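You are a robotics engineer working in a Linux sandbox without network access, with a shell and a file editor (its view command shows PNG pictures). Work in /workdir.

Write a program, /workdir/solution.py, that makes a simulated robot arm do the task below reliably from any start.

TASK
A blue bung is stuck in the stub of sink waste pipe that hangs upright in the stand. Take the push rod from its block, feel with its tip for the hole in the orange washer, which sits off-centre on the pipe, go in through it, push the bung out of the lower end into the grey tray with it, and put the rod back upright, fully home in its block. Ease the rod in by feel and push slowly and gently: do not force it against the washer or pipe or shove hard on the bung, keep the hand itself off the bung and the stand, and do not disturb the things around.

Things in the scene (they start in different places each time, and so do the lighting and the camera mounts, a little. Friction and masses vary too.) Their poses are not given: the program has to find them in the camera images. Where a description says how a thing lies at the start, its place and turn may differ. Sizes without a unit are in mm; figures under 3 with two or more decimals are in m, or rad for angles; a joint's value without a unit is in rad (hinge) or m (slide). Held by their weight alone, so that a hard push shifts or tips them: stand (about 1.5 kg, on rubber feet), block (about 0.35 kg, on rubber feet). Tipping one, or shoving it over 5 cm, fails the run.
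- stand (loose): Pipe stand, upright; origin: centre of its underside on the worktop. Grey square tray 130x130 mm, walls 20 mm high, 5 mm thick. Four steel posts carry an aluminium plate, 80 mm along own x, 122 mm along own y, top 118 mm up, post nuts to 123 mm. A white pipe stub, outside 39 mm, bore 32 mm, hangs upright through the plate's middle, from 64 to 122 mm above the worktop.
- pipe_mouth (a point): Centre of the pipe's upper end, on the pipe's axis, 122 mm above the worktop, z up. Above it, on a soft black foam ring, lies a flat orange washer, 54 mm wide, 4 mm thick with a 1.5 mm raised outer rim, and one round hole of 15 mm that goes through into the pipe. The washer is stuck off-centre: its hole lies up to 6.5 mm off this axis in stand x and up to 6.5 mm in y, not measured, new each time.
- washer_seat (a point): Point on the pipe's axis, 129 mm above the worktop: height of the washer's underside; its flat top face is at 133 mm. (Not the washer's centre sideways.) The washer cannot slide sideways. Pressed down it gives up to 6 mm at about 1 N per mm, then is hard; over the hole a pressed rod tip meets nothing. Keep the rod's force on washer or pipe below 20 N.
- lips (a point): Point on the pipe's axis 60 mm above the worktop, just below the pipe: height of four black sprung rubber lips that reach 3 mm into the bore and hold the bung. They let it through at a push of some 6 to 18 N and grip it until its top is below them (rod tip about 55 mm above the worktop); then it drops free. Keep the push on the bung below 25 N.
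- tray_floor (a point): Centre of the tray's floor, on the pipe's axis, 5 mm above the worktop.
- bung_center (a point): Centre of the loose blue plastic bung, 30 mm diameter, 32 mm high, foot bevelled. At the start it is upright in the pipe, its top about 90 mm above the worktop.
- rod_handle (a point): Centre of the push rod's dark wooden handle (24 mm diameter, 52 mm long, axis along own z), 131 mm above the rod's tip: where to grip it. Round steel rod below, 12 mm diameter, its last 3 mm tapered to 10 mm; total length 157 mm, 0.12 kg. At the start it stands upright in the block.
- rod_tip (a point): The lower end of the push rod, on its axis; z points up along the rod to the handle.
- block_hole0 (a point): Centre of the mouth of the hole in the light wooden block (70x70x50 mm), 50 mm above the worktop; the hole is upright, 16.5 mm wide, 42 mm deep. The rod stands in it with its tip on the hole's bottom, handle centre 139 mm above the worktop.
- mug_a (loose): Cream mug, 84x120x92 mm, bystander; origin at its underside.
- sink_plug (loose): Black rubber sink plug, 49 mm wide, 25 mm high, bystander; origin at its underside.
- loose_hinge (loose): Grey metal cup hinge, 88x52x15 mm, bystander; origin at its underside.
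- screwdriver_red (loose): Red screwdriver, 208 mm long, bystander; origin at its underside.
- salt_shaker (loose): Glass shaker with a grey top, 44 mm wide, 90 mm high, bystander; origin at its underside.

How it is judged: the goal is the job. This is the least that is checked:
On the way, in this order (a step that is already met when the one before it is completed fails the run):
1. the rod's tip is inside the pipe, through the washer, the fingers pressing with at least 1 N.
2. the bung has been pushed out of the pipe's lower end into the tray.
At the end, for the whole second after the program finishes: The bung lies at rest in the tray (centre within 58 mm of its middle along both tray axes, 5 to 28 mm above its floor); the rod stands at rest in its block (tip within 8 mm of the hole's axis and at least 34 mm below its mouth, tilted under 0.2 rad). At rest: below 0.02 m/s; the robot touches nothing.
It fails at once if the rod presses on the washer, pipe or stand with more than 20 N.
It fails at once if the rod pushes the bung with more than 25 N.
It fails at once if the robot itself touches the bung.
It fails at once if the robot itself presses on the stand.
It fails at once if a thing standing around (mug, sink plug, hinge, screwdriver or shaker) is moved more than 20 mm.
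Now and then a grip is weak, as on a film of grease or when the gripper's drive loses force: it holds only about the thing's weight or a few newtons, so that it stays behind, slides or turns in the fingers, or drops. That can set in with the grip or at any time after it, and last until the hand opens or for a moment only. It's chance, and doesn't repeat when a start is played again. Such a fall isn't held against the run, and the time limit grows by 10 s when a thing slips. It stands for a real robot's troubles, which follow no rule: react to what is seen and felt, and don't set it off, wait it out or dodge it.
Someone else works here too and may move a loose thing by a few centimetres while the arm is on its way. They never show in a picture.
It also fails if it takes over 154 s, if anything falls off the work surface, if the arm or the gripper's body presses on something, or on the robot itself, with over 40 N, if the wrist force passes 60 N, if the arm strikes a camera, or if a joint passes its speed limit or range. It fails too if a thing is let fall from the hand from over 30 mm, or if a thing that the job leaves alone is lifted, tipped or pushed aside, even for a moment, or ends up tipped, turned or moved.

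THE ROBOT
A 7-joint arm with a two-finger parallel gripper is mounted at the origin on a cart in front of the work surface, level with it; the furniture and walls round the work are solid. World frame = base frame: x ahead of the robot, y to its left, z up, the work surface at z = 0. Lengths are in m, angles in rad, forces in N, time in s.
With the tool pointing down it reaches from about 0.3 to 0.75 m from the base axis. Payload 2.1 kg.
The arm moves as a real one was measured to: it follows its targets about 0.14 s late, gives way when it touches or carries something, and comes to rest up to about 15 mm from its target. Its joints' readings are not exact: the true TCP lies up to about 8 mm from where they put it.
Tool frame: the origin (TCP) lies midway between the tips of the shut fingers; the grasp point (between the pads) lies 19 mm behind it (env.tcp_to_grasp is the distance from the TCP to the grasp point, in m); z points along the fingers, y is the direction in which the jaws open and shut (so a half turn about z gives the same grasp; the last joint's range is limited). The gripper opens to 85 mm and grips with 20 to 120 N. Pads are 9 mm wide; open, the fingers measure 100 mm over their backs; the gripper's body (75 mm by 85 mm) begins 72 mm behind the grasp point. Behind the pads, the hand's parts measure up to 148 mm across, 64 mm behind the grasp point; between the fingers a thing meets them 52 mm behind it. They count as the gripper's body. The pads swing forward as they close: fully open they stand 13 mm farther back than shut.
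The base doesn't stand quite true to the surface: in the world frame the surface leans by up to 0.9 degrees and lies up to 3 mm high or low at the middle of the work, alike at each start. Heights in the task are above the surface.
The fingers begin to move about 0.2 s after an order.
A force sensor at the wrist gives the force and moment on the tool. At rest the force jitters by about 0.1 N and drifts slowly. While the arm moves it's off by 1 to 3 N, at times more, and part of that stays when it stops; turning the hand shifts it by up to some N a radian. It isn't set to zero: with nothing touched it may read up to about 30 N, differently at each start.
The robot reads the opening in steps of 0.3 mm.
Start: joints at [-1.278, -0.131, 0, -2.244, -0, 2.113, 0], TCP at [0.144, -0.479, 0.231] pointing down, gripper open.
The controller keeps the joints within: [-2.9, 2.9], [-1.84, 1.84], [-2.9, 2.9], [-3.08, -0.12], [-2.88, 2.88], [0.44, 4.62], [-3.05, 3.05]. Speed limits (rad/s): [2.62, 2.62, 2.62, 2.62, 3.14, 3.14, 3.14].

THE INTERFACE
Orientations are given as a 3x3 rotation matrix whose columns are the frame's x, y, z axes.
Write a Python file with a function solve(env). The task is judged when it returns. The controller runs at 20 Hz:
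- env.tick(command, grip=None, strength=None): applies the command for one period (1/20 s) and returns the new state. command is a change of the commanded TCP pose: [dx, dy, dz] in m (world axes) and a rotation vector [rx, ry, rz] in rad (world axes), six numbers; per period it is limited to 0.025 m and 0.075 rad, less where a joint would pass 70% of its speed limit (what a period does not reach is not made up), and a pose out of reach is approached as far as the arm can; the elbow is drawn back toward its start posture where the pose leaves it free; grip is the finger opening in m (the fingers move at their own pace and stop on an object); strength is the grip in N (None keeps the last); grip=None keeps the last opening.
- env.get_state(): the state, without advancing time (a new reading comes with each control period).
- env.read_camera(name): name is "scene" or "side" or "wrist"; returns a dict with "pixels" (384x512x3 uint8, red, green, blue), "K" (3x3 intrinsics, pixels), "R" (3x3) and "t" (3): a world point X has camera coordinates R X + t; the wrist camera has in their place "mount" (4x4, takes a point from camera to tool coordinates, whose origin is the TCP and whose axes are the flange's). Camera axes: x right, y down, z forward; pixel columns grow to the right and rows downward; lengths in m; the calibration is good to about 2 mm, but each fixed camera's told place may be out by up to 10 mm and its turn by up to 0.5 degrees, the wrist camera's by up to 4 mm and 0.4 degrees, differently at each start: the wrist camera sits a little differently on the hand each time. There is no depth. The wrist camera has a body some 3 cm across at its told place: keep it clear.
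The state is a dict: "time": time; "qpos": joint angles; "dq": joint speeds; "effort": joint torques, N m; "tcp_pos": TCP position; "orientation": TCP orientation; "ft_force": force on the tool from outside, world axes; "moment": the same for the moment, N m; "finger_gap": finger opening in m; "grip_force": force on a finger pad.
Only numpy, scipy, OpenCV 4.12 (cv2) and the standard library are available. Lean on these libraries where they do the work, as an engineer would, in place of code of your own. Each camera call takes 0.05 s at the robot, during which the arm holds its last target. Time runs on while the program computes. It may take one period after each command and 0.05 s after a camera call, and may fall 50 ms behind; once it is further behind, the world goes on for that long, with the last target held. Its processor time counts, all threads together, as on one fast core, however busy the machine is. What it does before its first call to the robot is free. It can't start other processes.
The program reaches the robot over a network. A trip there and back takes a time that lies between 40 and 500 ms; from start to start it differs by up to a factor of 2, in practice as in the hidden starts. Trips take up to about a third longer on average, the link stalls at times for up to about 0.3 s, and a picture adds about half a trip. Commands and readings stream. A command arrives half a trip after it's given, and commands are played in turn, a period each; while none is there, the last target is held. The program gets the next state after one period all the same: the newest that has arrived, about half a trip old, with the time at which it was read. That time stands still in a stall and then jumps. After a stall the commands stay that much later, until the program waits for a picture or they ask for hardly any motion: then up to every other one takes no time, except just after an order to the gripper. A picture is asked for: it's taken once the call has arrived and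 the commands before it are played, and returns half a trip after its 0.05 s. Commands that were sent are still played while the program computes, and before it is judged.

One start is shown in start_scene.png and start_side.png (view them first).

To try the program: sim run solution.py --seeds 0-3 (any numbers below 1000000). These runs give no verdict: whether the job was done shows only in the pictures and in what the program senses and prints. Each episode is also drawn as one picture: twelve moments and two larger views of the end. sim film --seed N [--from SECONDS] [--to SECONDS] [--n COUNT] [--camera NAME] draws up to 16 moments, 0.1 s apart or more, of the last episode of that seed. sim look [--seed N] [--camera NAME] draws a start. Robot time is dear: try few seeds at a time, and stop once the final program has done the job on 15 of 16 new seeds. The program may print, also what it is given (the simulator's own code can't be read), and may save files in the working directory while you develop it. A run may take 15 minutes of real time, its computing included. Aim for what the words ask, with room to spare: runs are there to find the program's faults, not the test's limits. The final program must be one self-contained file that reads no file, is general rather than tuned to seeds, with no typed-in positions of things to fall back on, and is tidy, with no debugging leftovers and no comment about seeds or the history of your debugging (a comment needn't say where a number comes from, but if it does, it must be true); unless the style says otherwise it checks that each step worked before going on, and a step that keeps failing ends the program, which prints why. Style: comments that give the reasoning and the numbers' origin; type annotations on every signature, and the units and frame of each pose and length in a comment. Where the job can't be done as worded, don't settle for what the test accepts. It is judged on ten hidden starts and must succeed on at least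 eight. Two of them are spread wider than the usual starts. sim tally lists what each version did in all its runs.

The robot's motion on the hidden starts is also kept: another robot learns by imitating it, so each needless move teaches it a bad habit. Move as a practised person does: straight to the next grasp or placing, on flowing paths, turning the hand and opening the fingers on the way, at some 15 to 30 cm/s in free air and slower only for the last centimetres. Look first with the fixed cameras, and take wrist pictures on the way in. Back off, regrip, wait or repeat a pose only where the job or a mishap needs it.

```bash
cd /workdir; ls -la; sim --help; nproc; python3 -c "import cv2,scipy,numpy;print(cv2.__version__,scipy.__version__,numpy.__version__)"
```

View /workdir/start_scene.png

View /workdir/start_side.png

```text
total 708
drwxr-xr-x  3 agent agent   4096 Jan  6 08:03 .
drwxr-xr-x 23 root  root    4096 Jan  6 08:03 ..
drwxr-xr-x  2 agent agent   4096 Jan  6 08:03 pics
-rw-r--r--  1 agent agent 332341 Jan  1  1970 start_scene.png
-rw-r--r--  1 agent agent 375188 Jan  1  1970 start_side.png
usage: sim [-h] {run,look,film,tally} ...

positional arguments:
  {run,look,film,tally}

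options:
  -h, --help            show this help message and exit
4
4.12.0 1.16.1 2.3.5
```

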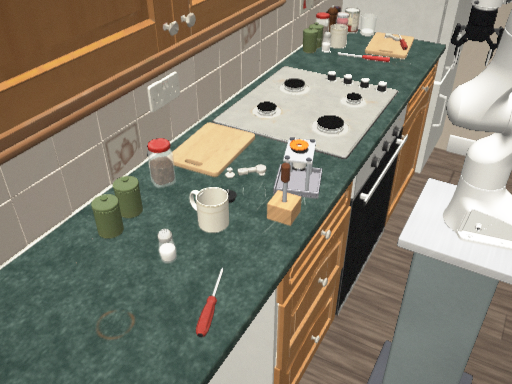

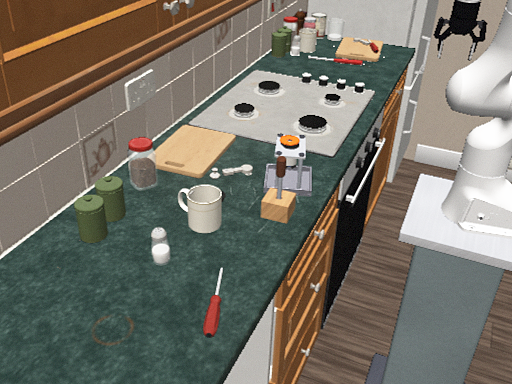

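```bash
cd /workdir; for c in run look film tally; do sim $c --help; done; ls pics; sim look --seed 1; sim look --seed 2 --camera wrist; sim tally
```

```text
usage: sim run [-h] [--seeds SEEDS] [--film] program

positional arguments:
  program

options:
  -h, --help     show this help message and exit
  --seeds SEEDS
  --film
usage: sim look [-h] [--seed SEED] [--camera CAMERA]

options:
  -h, --help       show this help message and exit
  --seed SEED
  --camera CAMERA
usage: sim film [-h] [--seed SEED] [--from START] [--to STOP] [--n N]
                [--camera CAMERA]

options:
  -h, --help       show this help message and exit
  --seed SEED
  --from START
  --to STOP
  --n N
  --camera CAMERA
usage: sim tally [-h] [program]

positional arguments:
  program

options:
  -h, --help  show this help message and exit
picture: /workdir/pics/look_1.png
picture: /workdir/pics/look_2.png
no runs yet
```

View /workdir/pics/look_1.png

View /workdir/pics/look_2.png

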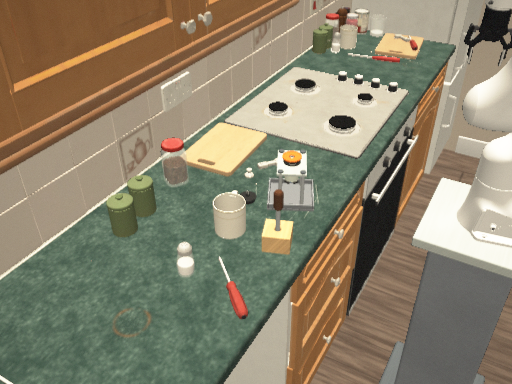

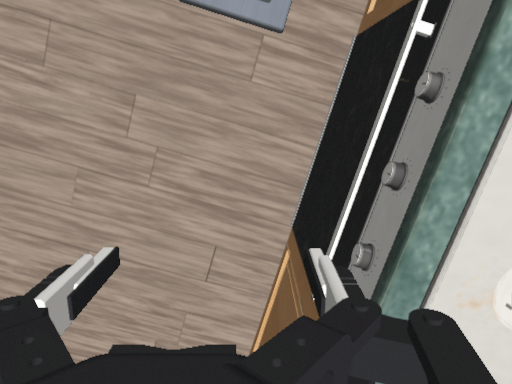

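```bash
cd /workdir; mkdir -p data; cat > dump.py <<'E'
import numpy as np, pickle, time, os
def solve(env):
    s=env.get_state(); d={'s':s}
    for n in ('scene','side','wrist'):
        d[n]=env.read_camera(n)
    np.set_printoptions(precision=4,suppress=True)
    print(s, env.tcp_to_grasp, [a for a in dir(env) if a[0]!='_'])
    for n in ('scene','side'):
        c=d[n]; print(n,c['K'].ravel(),-c['R'].T@c['t'],c['R'][2], list(c.keys()))
    print(d['wrist']['K'],d['wrist']['mount'], list(d['wrist'].keys()))
    print(env.get_state()['time'])
    pickle.dump(d,open('data/start_%d.pkl'%(time.time_ns()//1000%10**10),'wb'))
E
sim run dump.py --seeds 0-7; ls data
```

```text
seed 0: ran (3.77 s)
  peaks (forces smoothed over 0.04 s; joint_speed as a share of its limit): {'wrist_N': 0.04, 'joint_speed': 0.0}
  printed:
    {'time': 0.0, 'qpos': array([-1.278 , -0.1318,  0.    , -2.2441, -0.    ,  2.1125,  0.    ]), 'dq': array([-0.0006, -0.0002, -0.0008, -0.0006,  0.0001,  0.001 , -0.0004]), 'effort': array([  0.094 , -26.1203,   0.0358,  23.1906,   0.6852,   2.4095,
             0.0025]), 'tcp_pos': array([ 0.1443, -0.4786,  0.2315]), 'orientation': array([[ 0.2886, -0.9574,  0.0001],
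           [-0.9574, -0.2886, -0.0002],
           [ 0.0002,  0.    , -1.    ]]), 'ft_force': array([  7.2036,  13.8397, -23.1811]), 'moment': array([ 0.4585, -0.0224,  0.1274]), 'grip_force': 0.0, 'finger_gap': 0.085412} 0.0187 ['Unreachable', 'get_state', 'read_camera', 'tcp_to_grasp', 'tick']
    scene [512.8405   0.     259.3862   0.     512.8405 188.7939   0.       0.
       1.    ] [-0.008   1.2018  0.8804] [ 0.373  -0.714  -0.5925] ['pixels', 'K', 'R', 't']
    side [546.0082   0.     243.9608   0.     546.0082 188.2553   0.       0.
       1.    ] [0.0513 1.2957 0.8055] [ 0.3387 -0.7761 -0.5319] ['pixels', 'K', 'R', 't']
    [[370.7871   0.     255.7495]
     [  0.     370.7871 190.933 ]
     [  0.       0.       1.    ]] [[ 0.0004  0.9715  0.2372 -0.0657]
     [-1.      0.0002  0.001  -0.0215]
     [ 0.0009 -0.2372  0.9715 -0.1714]
     [ 0.      0.      0.      1.    ]] ['pixels', 'K', 'mount']
    2.1917
seed 1: ran (3.97 s)
  peaks (forces smoothed over 0.04 s; joint_speed as a share of its limit): {'wrist_N': 0.04, 'joint_speed': 0.0}
  printed:
    {'time': 0.0, 'qpos': array([-1.278 , -0.1318,  0.    , -2.2441,  0.    ,  2.1125, -0.    ]), 'dq': array([-0.0005,  0.0001,  0.0005,  0.    ,  0.0002,  0.0005, -0.0002]), 'effort': array([  0.0982, -26.0888,   0.051 ,  23.2281,   0.7132,   2.4216,
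             0.002 ]), 'tcp_pos': array([ 0.1443, -0.4786,  0.2315]), 'orientation': array([[ 0.2886, -0.9574,  0.0001],
           [-0.9574, -0.2886, -0.0002],
           [ 0.0002, -0.    , -1.    ]]), 'ft_force': array([  2.0594, -13.1978,  -5.9777]), 'moment': array([ 0.0322, -0.0188,  0.0374]), 'grip_force': 0.0, 'finger_gap': 0.085412} 0.0187 ['Unreachable', 'get_state', 'read_camera', 'tcp_to_grasp', 'tick']
    scene [512.8405   0.     259.3862   0.     512.8405 188.7939   0.       0.
       1.    ] [0.0099 1.2213 0.8793] [ 0.3968 -0.7    -0.5937] ['pixels', 'K', 'R', 't']
    side [546.0082   0.     243.9608   0.     546.0082 188.2553   0.       0.
       1.    ] [0.0692 1.3001 0.829 ] [ 0.3176 -0.7755 -0.5457] ['pixels', 'K', 'R', 't']
    [[370.7871   0.     255.7495]
     [  0.     370.7871 190.933 ]
     [  0.       0.       1.    ]] [[ 0.0004  0.9715  0.2372 -0.0657]
     [-1.      0.0002  0.001  -0.0215]
     [ 0.0009 -0.2372  0.9715 -0.1714]
     [ 0.      0.      0.      1.    ]] ['pixels', 'K', 'mount']
    2.4167
seed 2: ran (3.83 s)
  peaks (forces smoothed over 0.04 s; joint_speed as a share of its limit): {'wrist_N': 0.04, 'joint_speed': 0.0}
  printed:
    {'time': 0.0, 'qpos': array([-1.278 , -0.1318,  0.    , -2.2441, -0.    ,  2.1125,  0.    ]), 'dq': array([ 0.0005,  0.0003,  0.0002, -0.0011,  0.0001,  0.0001, -0.0004]), 'effort': array([  0.0934, -26.1177,   0.0039,  23.1902,   0.6938,   2.4116,
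            -0.0316]), 'tcp_pos': array([ 0.1443, -0.4786,  0.2315]), 'orientation': array([[ 0.2886, -0.9574,  0.0001],
           [-0.9574, -0.2886, -0.0002],
           [ 0.0002,  0.    , -1.    ]]), 'ft_force': array([ -0.5386,  -5.0259, -19.8944]), 'moment': array([ 0.0996, -0.2998,  0.0718]), 'grip_force': 0.0, 'finger_gap': 0.085412} 0.0187 ['Unreachable', 'get_state', 'read_camera', 'tcp_to_grasp', 'tick']
    scene [512.8405   0.     259.3862   0.     512.8405 188.7939   0.       0.
       1.    ] [-0.0139  1.2047  0.8851] [ 0.3864 -0.703  -0.597 ] ['pixels', 'K', 'R', 't']
    side [546.0082   0.     243.9608   0.     546.0082 188.2553   0.       0.
       1.    ] [0.0753 1.2975 0.8248] [ 0.3468 -0.7649 -0.5428] ['pixels', 'K', 'R', 't']
    [[370.7871   0.     255.7495]
     [  0.     370.7871 190.933 ]
     [  0.       0.       1.    ]] [[ 0.0004  0.9715  0.2372 -0.0657]
     [-1.      0.0002  0.001  -0.0215]
     [ 0.0009 -0.2372  0.9715 -0.1714]
     [ 0.      0.      0.      1.    ]] ['pixels', 'K', 'mount']
    2.275
seed 3: ran (3.57 s)
  peaks (forces smoothed over 0.04 s; joint_speed as a share of its limit): {'wrist_N': 0.04, 'joint_speed': 0.0}
  printed:
    {'time': 0.0, 'qpos': array([-1.278 , -0.1318, -0.    , -2.2441,  0.    ,  2.1125,  0.    ]), 'dq': array([ 0.0002,  0.0005, -0.0004, -0.0009, -0.0002, -0.0005, -0.0005]), 'effort': array([  0.1254, -26.1042,   0.0204,  23.1615,   0.693 ,   2.4299,
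             0.0086]), 'tcp_pos': array([ 0.1443, -0.4786,  0.2315]), 'orientation': array([[ 0.2886, -0.9574,  0.0001],
           [-0.9574, -0.2886, -0.0002],
           [ 0.0002, -0.    , -1.    ]]), 'ft_force': array([ 6.5336, -0.0106,  0.6407]), 'moment': array([-0.0075, -0.0876,  0.0482]), 'grip_force': 0.0, 'finger_gap': 0.085412} 0.0187 ['Unreachable', 'get_state', 'read_camera', 'tcp_to_grasp', 'tick']
    scene [512.8405   0.     259.3862   0.     512.8405 188.7939   0.       0.
       1.    ] [-0.003   1.2172  0.8897] [ 0.3903 -0.707  -0.5899] ['pixels', 'K', 'R', 't']
    side [546.0082   0.     243.9608   0.     546.0082 188.2553   0.       0.
       1.    ] [0.0509 1.2969 0.8224] [ 0.35   -0.7634 -0.5428] ['pixels', 'K', 'R', 't']
    [[370.7871   0.     255.7495]
     [  0.     370.7871 190.933 ]
     [  0.       0.       1.    ]] [[ 0.0004  0.9715  0.2372 -0.0657]
     [-1.      0.0002  0.001  -0.0215]
     [ 0.0009 -0.2372  0.9715 -0.1714]
     [ 0.      0.      0.      1.    ]] ['pixels', 'K', 'mount']
    2.0417
seed 4: ran (3.83 s)
  peaks (forces smoothed over 0.04 s; joint_speed as a share of its limit): {'wrist_N': 0.04, 'joint_speed': 0.0}
  printed:
    {'time': 0.0, 'qpos': array([-1.278 , -0.1318,  0.    , -2.244 ,  0.    ,  2.1125, -0.    ]), 'dq': array([-0.0001, -0.0002, -0.0006, -0.0004,  0.    , -0.0002, -0.0005]), 'effort': array([  0.1047, -26.1432,   0.0088,  23.196 ,   0.6786,   2.4531,
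            -0.0392]), 'tcp_pos': array([ 0.1443, -0.4786,  0.2315]), 'orientation': array([[ 0.2886, -0.9574,  0.0001],
           [-0.9574, -0.2886, -0.0002],
           [ 0.0002, -0.    , -1.    ]]), 'ft_force': array([-16.2784,  -1.3757,  -4.9158]), 'moment': array([-0.07  ,  0.4433,  0.1434]), 'grip_force': 0.0, 'finger_gap': 0.085412} 0.0187 ['Unreachable', 'get_state', 'read_camera', 'tcp_to_grasp', 'tick']
    scene [512.8405   0.     259.3862   0.     512.8405 188.7939   0.       0.
       1.    ] [0.0027 1.2273 0.9044] [ 0.3809 -0.7059 -0.5972] ['pixels', 'K', 'R', 't']
    side [546.0082   0.     243.9608   0.     546.0082 188.2553   0.       0.
       1.    ] [0.059  1.3    0.8304] [ 0.3443 -0.773  -0.5329] ['pixels', 'K', 'R', 't']
    [[370.7871   0.     255.7495]
     [  0.     370.7871 190.933 ]
     [  0.       0.       1.    ]] [[ 0.0004  0.9715  0.2372 -0.0657]
     [-1.      0.0002  0.001  -0.0215]
     [ 0.0009 -0.2372  0.9715 -0.1714]
     [ 0.      0.      0.      1.    ]] ['pixels', 'K', 'mount']
    2.25
seed 5: ran (3.62 s)
  peaks (forces smoothed over 0.04 s; joint_speed as a share of its limit): {'wrist_N': 0.04, 'joint_speed': 0.0}
  printed:
    {'time': 0.0, 'qpos': array([-1.278 , -0.1318,  0.    , -2.2441,  0.    ,  2.1125, -0.    ]), 'dq': array([-0.0002, -0.0005, -0.    , -0.0006,  0.0001, -0.0009, -0.0009]), 'effort': array([  0.1179, -26.1508,   0.0377,  23.147 ,   0.673 ,   2.4038,
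             0.0154]), 'tcp_pos': array([ 0.1443, -0.4786,  0.2315]), 'orientation': array([[ 0.2886, -0.9574,  0.0001],
           [-0.9574, -0.2886, -0.0002],
           [ 0.0002, -0.    , -1.    ]]), 'ft_force': array([  3.1646, -16.2773,  -3.1836]), 'moment': array([-1.0968, -0.11  , -0.5142]), 'grip_force': 0.0, 'finger_gap': 0.085412} 0.0187 ['Unreachable', 'get_state', 'read_camera', 'tcp_to_grasp', 'tick']
    scene [512.8405   0.     259.3862   0.     512.8405 188.7939   0.       0.
       1.    ] [-0.001   1.2323  0.8814] [ 0.4061 -0.714  -0.5703] ['pixels', 'K', 'R', 't']
    side [546.0082   0.     243.9608   0.     546.0082 188.2553   0.       0.
       1.    ] [0.0788 1.2905 0.816 ] [ 0.3282 -0.7666 -0.5519] ['pixels', 'K', 'R', 't']
    [[370.7871   0.     255.7495]
     [  0.     370.7871 190.933 ]
     [  0.       0.       1.    ]] [[ 0.0004  0.9715  0.2372 -0.0657]
     [-1.      0.0002  0.001  -0.0215]
     [ 0.0009 -0.2372  0.9715 -0.1714]
     [ 0.      0.      0.      1.    ]] ['pixels', 'K', 'mount']
    2.0667
seed 6: ran (3.02 s)
  peaks (forces smoothed over 0.04 s; joint_speed as a share of its limit): {'wrist_N': 0.04, 'joint_speed': 0.0}
  printed:
    {'time': 0.0, 'qpos': array([-1.278 , -0.1318,  0.    , -2.2441, -0.    ,  2.1125, -0.    ]), 'dq': array([ 0.0001, -0.0003, -0.0005, -0.0004, -0.0001, -0.0002, -0.0004]), 'effort': array([  0.1314, -26.0904,   0.0372,  23.1962,   0.659 ,   2.4278,
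            -0.02  ]), 'tcp_pos': array([ 0.1443, -0.4786,  0.2315]), 'orientation': array([[ 0.2886, -0.9574,  0.0001],
           [-0.9574, -0.2886, -0.0002],
           [ 0.0002,  0.    , -1.    ]]), 'ft_force': array([-7.2219, 18.4189,  2.0499]), 'moment': array([ 0.5725,  0.2812, -0.5091]), 'grip_force': 0.0, 'finger_gap': 0.085412} 0.0187 ['Unreachable', 'get_state', 'read_camera', 'tcp_to_grasp', 'tick']
    scene [512.8405   0.     259.3862   0.     512.8405 188.7939   0.       0.
       1.    ] [0.0108 1.2334 0.906 ] [ 0.3901 -0.7082 -0.5885] ['pixels', 'K', 'R', 't']
    side [546.0082   0.     243.9608   0.     546.0082 188.2553   0.       0.
       1.    ] [0.0525 1.2934 0.834 ] [ 0.3438 -0.7583 -0.5539] ['pixels', 'K', 'R', 't']
    [[370.7871   0.     255.7495]
     [  0.     370.7871 190.933 ]
     [  0.       0.       1.    ]] [[ 0.0004  0.9715  0.2372 -0.0657]
     [-1.      0.0002  0.001  -0.0215]
     [ 0.0009 -0.2372  0.9715 -0.1714]
     [ 0.      0.      0.      1.    ]] ['pixels', 'K', 'mount']
    1.5417
seed 7: ran (3.37 s)
  peaks (forces smoothed over 0.04 s; joint_speed as a share of its limit): {'wrist_N': 0.04, 'joint_speed': 0.0}
  printed:
    {'time': 0.0, 'qpos': array([-1.278 , -0.1318,  0.    , -2.2441,  0.    ,  2.1125, -0.    ]), 'dq': array([ 0.0001,  0.0001,  0.0003, -0.001 ,  0.    ,  0.0002, -0.0007]), 'effort': array([  0.1586, -26.1395,  -0.0152,  23.2254,   0.6763,   2.3756,
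             0.0048]), 'tcp_pos': array([ 0.1443, -0.4786,  0.2315]), 'orientation': array([[ 0.2886, -0.9574,  0.0001],
           [-0.9574, -0.2886, -0.0002],
           [ 0.0002, -0.    , -1.    ]]), 'ft_force': array([  3.8714, -12.9355,   1.4317]), 'moment': array([-0.3125, -0.1022, -0.1097]), 'grip_force': 0.0, 'finger_gap': 0.085412} 0.0187 ['Unreachable', 'get_state', 'read_camera', 'tcp_to_grasp', 'tick']
    scene [512.8405   0.     259.3862   0.     512.8405 188.7939   0.       0.
       1.    ] [-0.0223  1.2117  0.8764] [ 0.4028 -0.716  -0.5702] ['pixels', 'K', 'R', 't']
    side [546.0082   0.     243.9608   0.     546.0082 188.2553   0.       0.
       1.    ] [0.0517 1.2787 0.8013] [ 0.3506 -0.771  -0.5317] ['pixels', 'K', 'R', 't']
    [[370.7871   0.     255.7495]
     [  0.     370.7871 190.933 ]
     [  0.       0.       1.    ]] [[ 0.0004  0.9715  0.2372 -0.0657]
     [-1.      0.0002  0.001  -0.0215]
     [ 0.0009 -0.2372  0.9715 -0.1714]
     [ 0.      0.      0.      1.    ]] ['pixels', 'K', 'mount']
    1.8083
8 run
start_2643878484.pkl
start_2644523600.pkl
start_2644568814.pkl
start_2645043258.pkl
start_2654231509.pkl
start_2654369394.pkl
start_2654417729.pkl
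start_2654859310.pkl
```

```bash
cd /workdir; cat > v.py <<'E'
import pickle,glob,cv2,numpy as np
fs=sorted(glob.glob('data/start_*.pkl'))
rows=[]
for cam in ('scene','side'):
  ims=[]
  for f in fs:
    d=pickle.load(open(f,'rb'))
    ims.append(cv2.resize(d[cam]['pixels'][110:280,200:370,::-1],None,fx=2.6,fy=2.6,interpolation=cv2.INTER_CUBIC))
  rows+=[np.hstack(ims[:4]),np.hstack(ims[4:8])]
cv2.imwrite('pics/m.png',np.vstack(rows))
E
python3 v.py
```

View /workdir/pics/m.png

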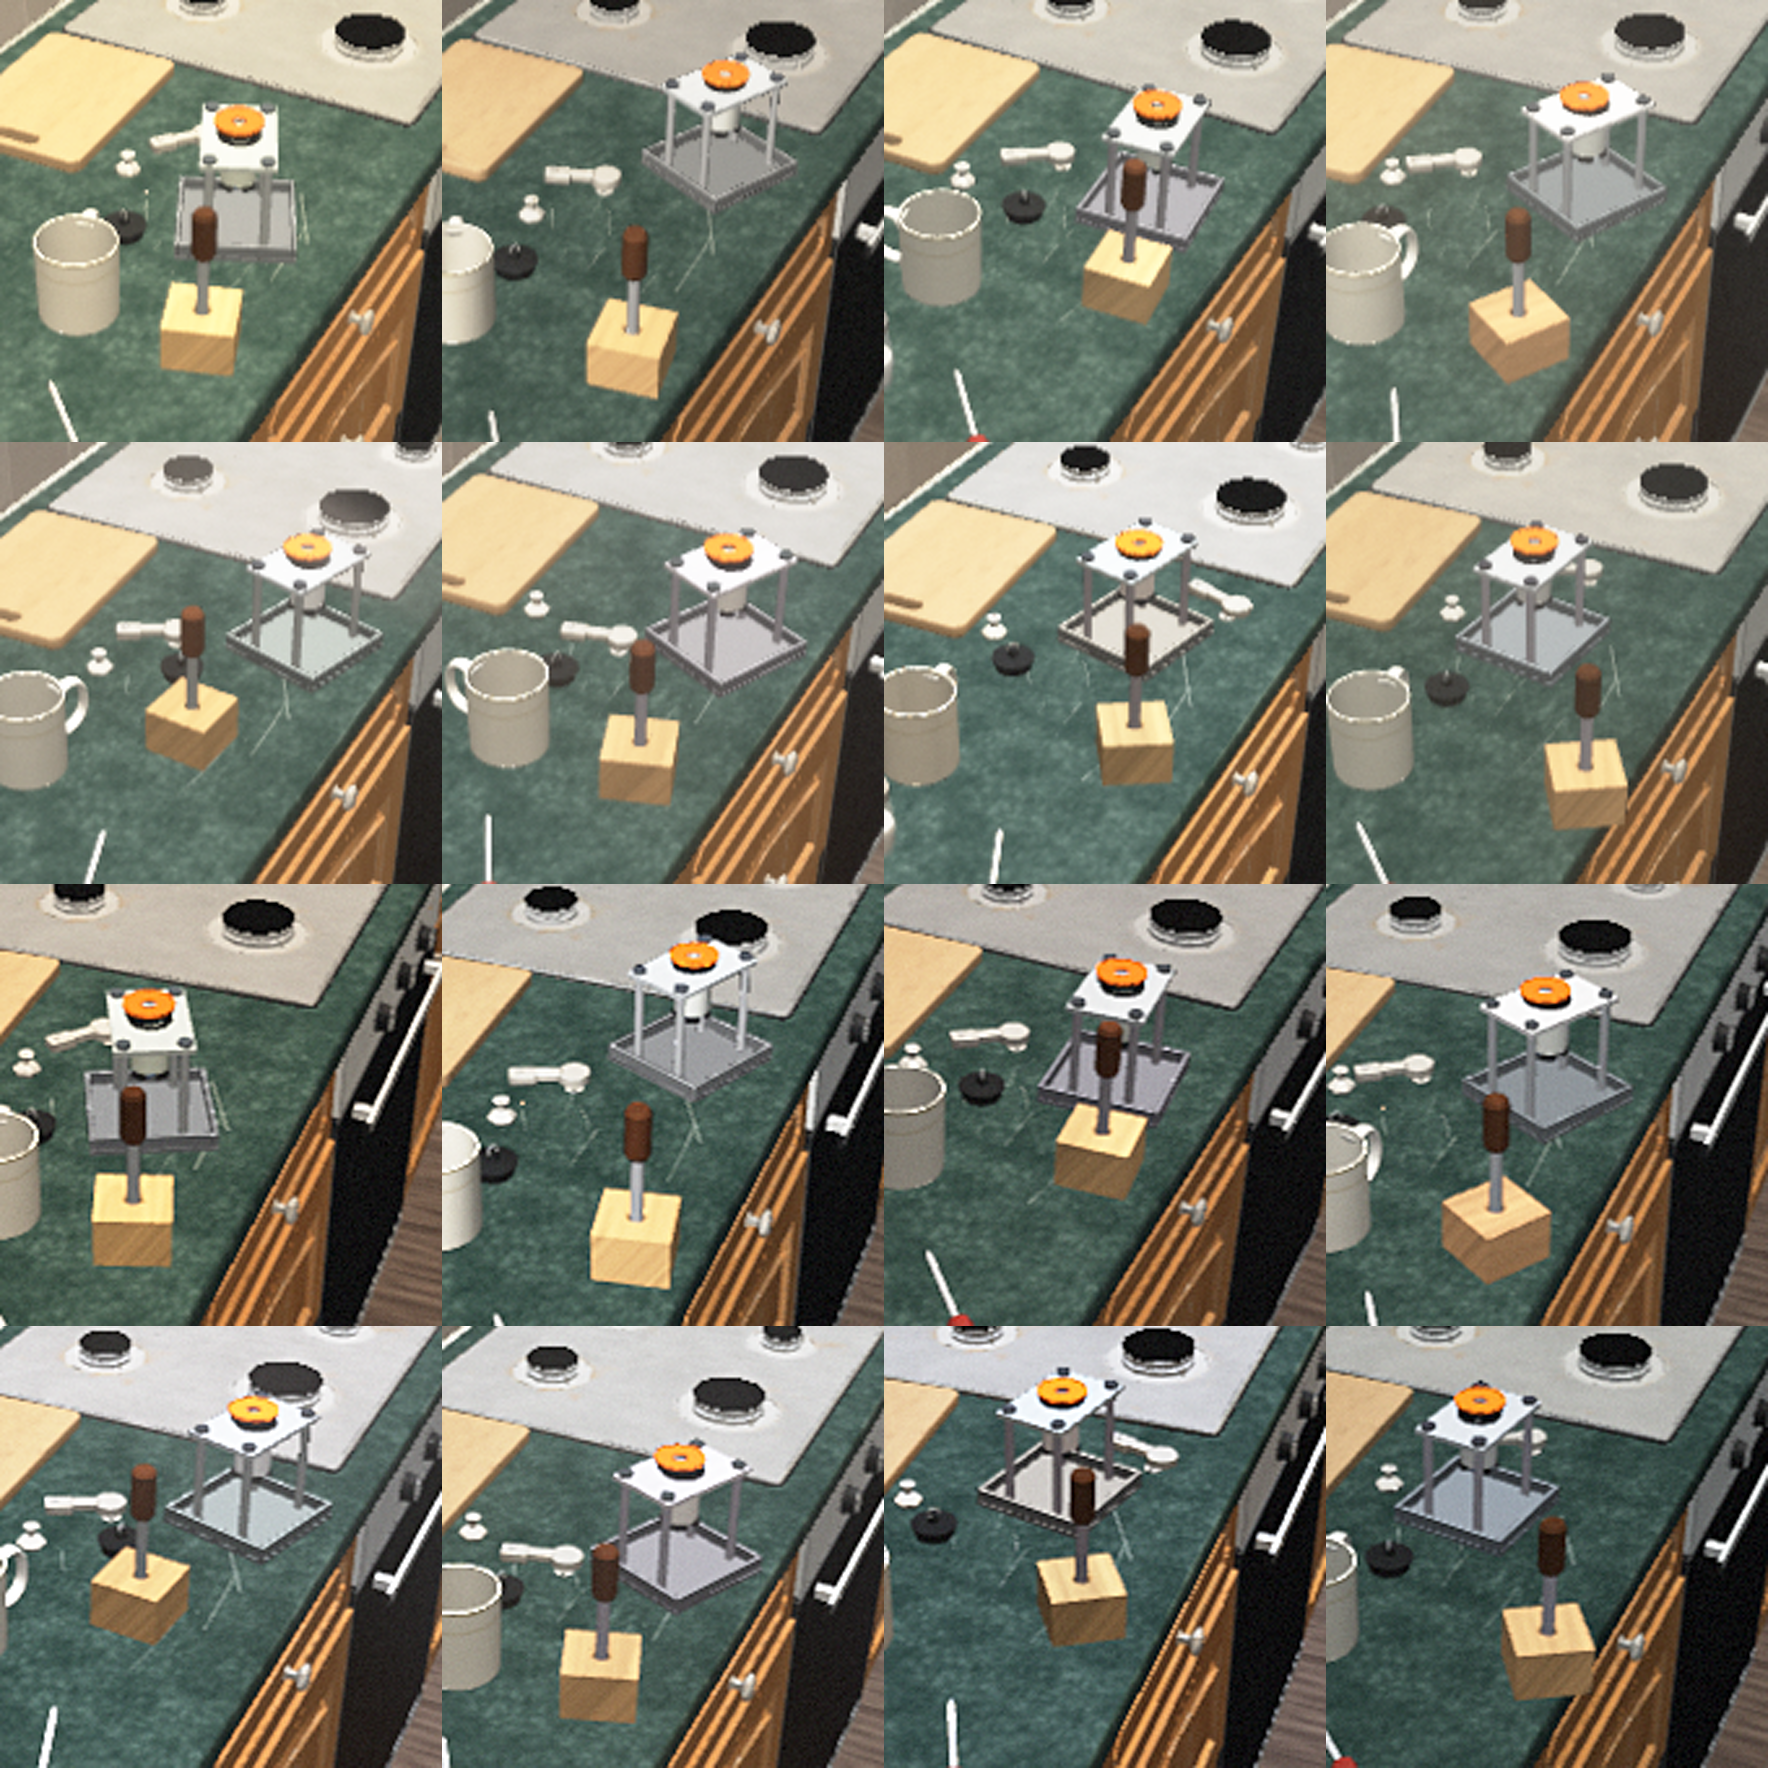

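```bash
cd /workdir; cat > v2.py <<'E'
import pickle,glob,cv2,numpy as np
np.set_printoptions(precision=3,suppress=True,linewidth=200)
fs=sorted(glob.glob('data/start_*.pkl'))
def bp(c,uv,z):
    o=-c['R'].T@c['t']; d=c['R'].T@np.linalg.solve(c['K'],[uv[0],uv[1],1]); return o+d*(z-o[2])/d[2]
W=[(239,121),(725,74),(1157,104),(1584,97),(307,548),(728,549),(1139,543),(1534,541),(148,1003),(693,956),(1121,972),(1545,991),(252,1410),(680,1458),(1061,1390),(1480,1401)]
H=[(204,235),(634,254),(1133,186),(1518,236),(192,632),(642,668),(1136,651),(1587,691),(132,1116),(638,1132),(1108,1050),(1495,1123),(143,1493),(604,1573),(1082,1497),(1552,1546)]
for i in range(16):
    d=pickle.load(open(fs[i%8],'rb')); c=d['scene' if i<8 else 'side']
    f=lambda p:((p[0]%442+.5)/2.6-.5+200,(p[1]%442+.5)/2.6-.5+110)
    hsv=cv2.cvtColor(c['pixels'],cv2.COLOR_RGB2HSV)
    w=f(W[i]);h=f(H[i]); g=lambda p,dx=0,dy=0:hsv[int(round(p[1]+dy)),int(round(p[0]+dx))]
    print(i,bp(c,w,.133),bp(c,h,.139),g(w,5),g(w,-5),'|',g(h),g(h,0,5),g(h,0,-7),'|',g(h,7,29),g(h,0,44), g(h,0,18))
E
python3 v2.py
```

```text
0 [0.505 0.171 0.133] [0.444 0.366 0.139] [ 19 184 255] [ 19 185 255] | [ 12 133  75] [ 11 145  74] [ 12 154 124] | [ 27  77 255] [ 17 129 192] [ 22  20 140]
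1 [0.468 0.041 0.133] [0.405 0.373 0.139] [ 16 193 254] [ 16 192 254] | [ 11 151  93] [ 11 150  92] [ 11 151 123] | [ 21  99 250] [ 17 113 227] [ 26  11 159]
2 [0.481 0.083 0.133] [0.432 0.242 0.139] [ 18 185 255] [ 18 183 255] | [ 10 139  66] [  8 133  69] [ 10 144 138] | [ 25  72 254] [ 17 112 150] [  0   9 114]
3 [0.452 0.081 0.133] [0.408 0.336 0.139] [ 18 170 255] [ 18 169 255] | [ 12 109  94] [ 12 114  92] [ 12 135 144] | [ 23  78 254] [ 15 106 168] [ 12   8 151]
4 [0.45  0.032 0.133] [0.48  0.245 0.139] [ 23 136 255] [ 23 137 255] | [ 13 114  85] [ 11 117  85] [ 11 141 152] | [ 23  88 253] [ 17 116 143] [ 26  15 119]
5 [0.458 0.09  0.133] [0.439 0.33  0.139] [ 21 165 255] [ 20 168 255] | [ 10 104  88] [ 10 113  86] [ 10 132 139] | [ 20  93 246] [ 15 107 157] [  4  14 129]
6 [0.535 0.064 0.133] [0.443 0.262 0.139] [ 24 175 255] [ 24 174 255] | [ 15 192  57] [ 11 140  62] [ 11 139 121] | [ 24  67 253] [ 17 118 130] [  3  23 111]
7 [0.565 0.1   0.133] [0.398 0.327 0.139] [ 19 172 255] [ 20 171 255] | [ 13 101  71] [ 12 103  77] [ 12 128 120] | [ 21  93 248] [ 16 111 151] [ 10  18 130]
8 [0.503 0.155 0.133] [0.441 0.355 0.139] [ 17 214 254] [ 17 215 254] | [ 13 167  52] [  7 150  51] [ 10 169  74] | [ 24  94 253] [ 16 136 165] [ 45   4 117]
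9 [0.487 0.037 0.133] [0.422 0.369 0.139] [ 18 211 255] [ 18 208 254] | [ 11 161  92] [ 12 163  89] [ 13 158 131] | [ 23  98 248] [ 19 109 236] [120   1 188]
10 [0.48  0.069 0.133] [0.431 0.229 0.139] [ 17 206 254] [ 16 206 254] | [ 10 176  42] [  9 152  47] [  9 162  88] | [ 22  90 250] [ 16 120 130] [135   6  84]
11 [0.456 0.107 0.133] [0.411 0.357 0.139] [ 16 210 254] [ 16 210 254] | [ 10 149  60] [ 12 150  56] [ 10 160  97] | [ 19  95 247] [ 14 124 123] [108  10 133]
12 [0.466 0.035 0.133] [0.493 0.249 0.139] [ 24 172 255] [ 24 168 255] | [ 10 119  71] [ 13 133  67] [ 10 139 138] | [ 22  92 248] [ 14 124 134] [ 50   7 104]
13 [0.457 0.107 0.133] [0.44  0.342 0.139] [ 20 183 255] [ 19 187 255] | [  9 118  65] [ 11 150  63] [  9 146 126] | [ 19  96 239] [ 17 122 136] [144  11 115]
14 [0.526 0.079 0.133] [0.433 0.274 0.139] [ 21 204 255] [ 21 200 255] | [ 13 184  43] [ 13 155  41] [ 11 183  95] | [ 22  79 246] [ 16 125 100] [160  17  88]
15 [0.55  0.097 0.133] [0.386 0.325 0.139] [ 18 208 253] [ 18 212 252] | [  8 168  41] [  9 160  43] [ 10 150  90] | [ 19 102 236] [ 15 120 121] [126  12 103]
```

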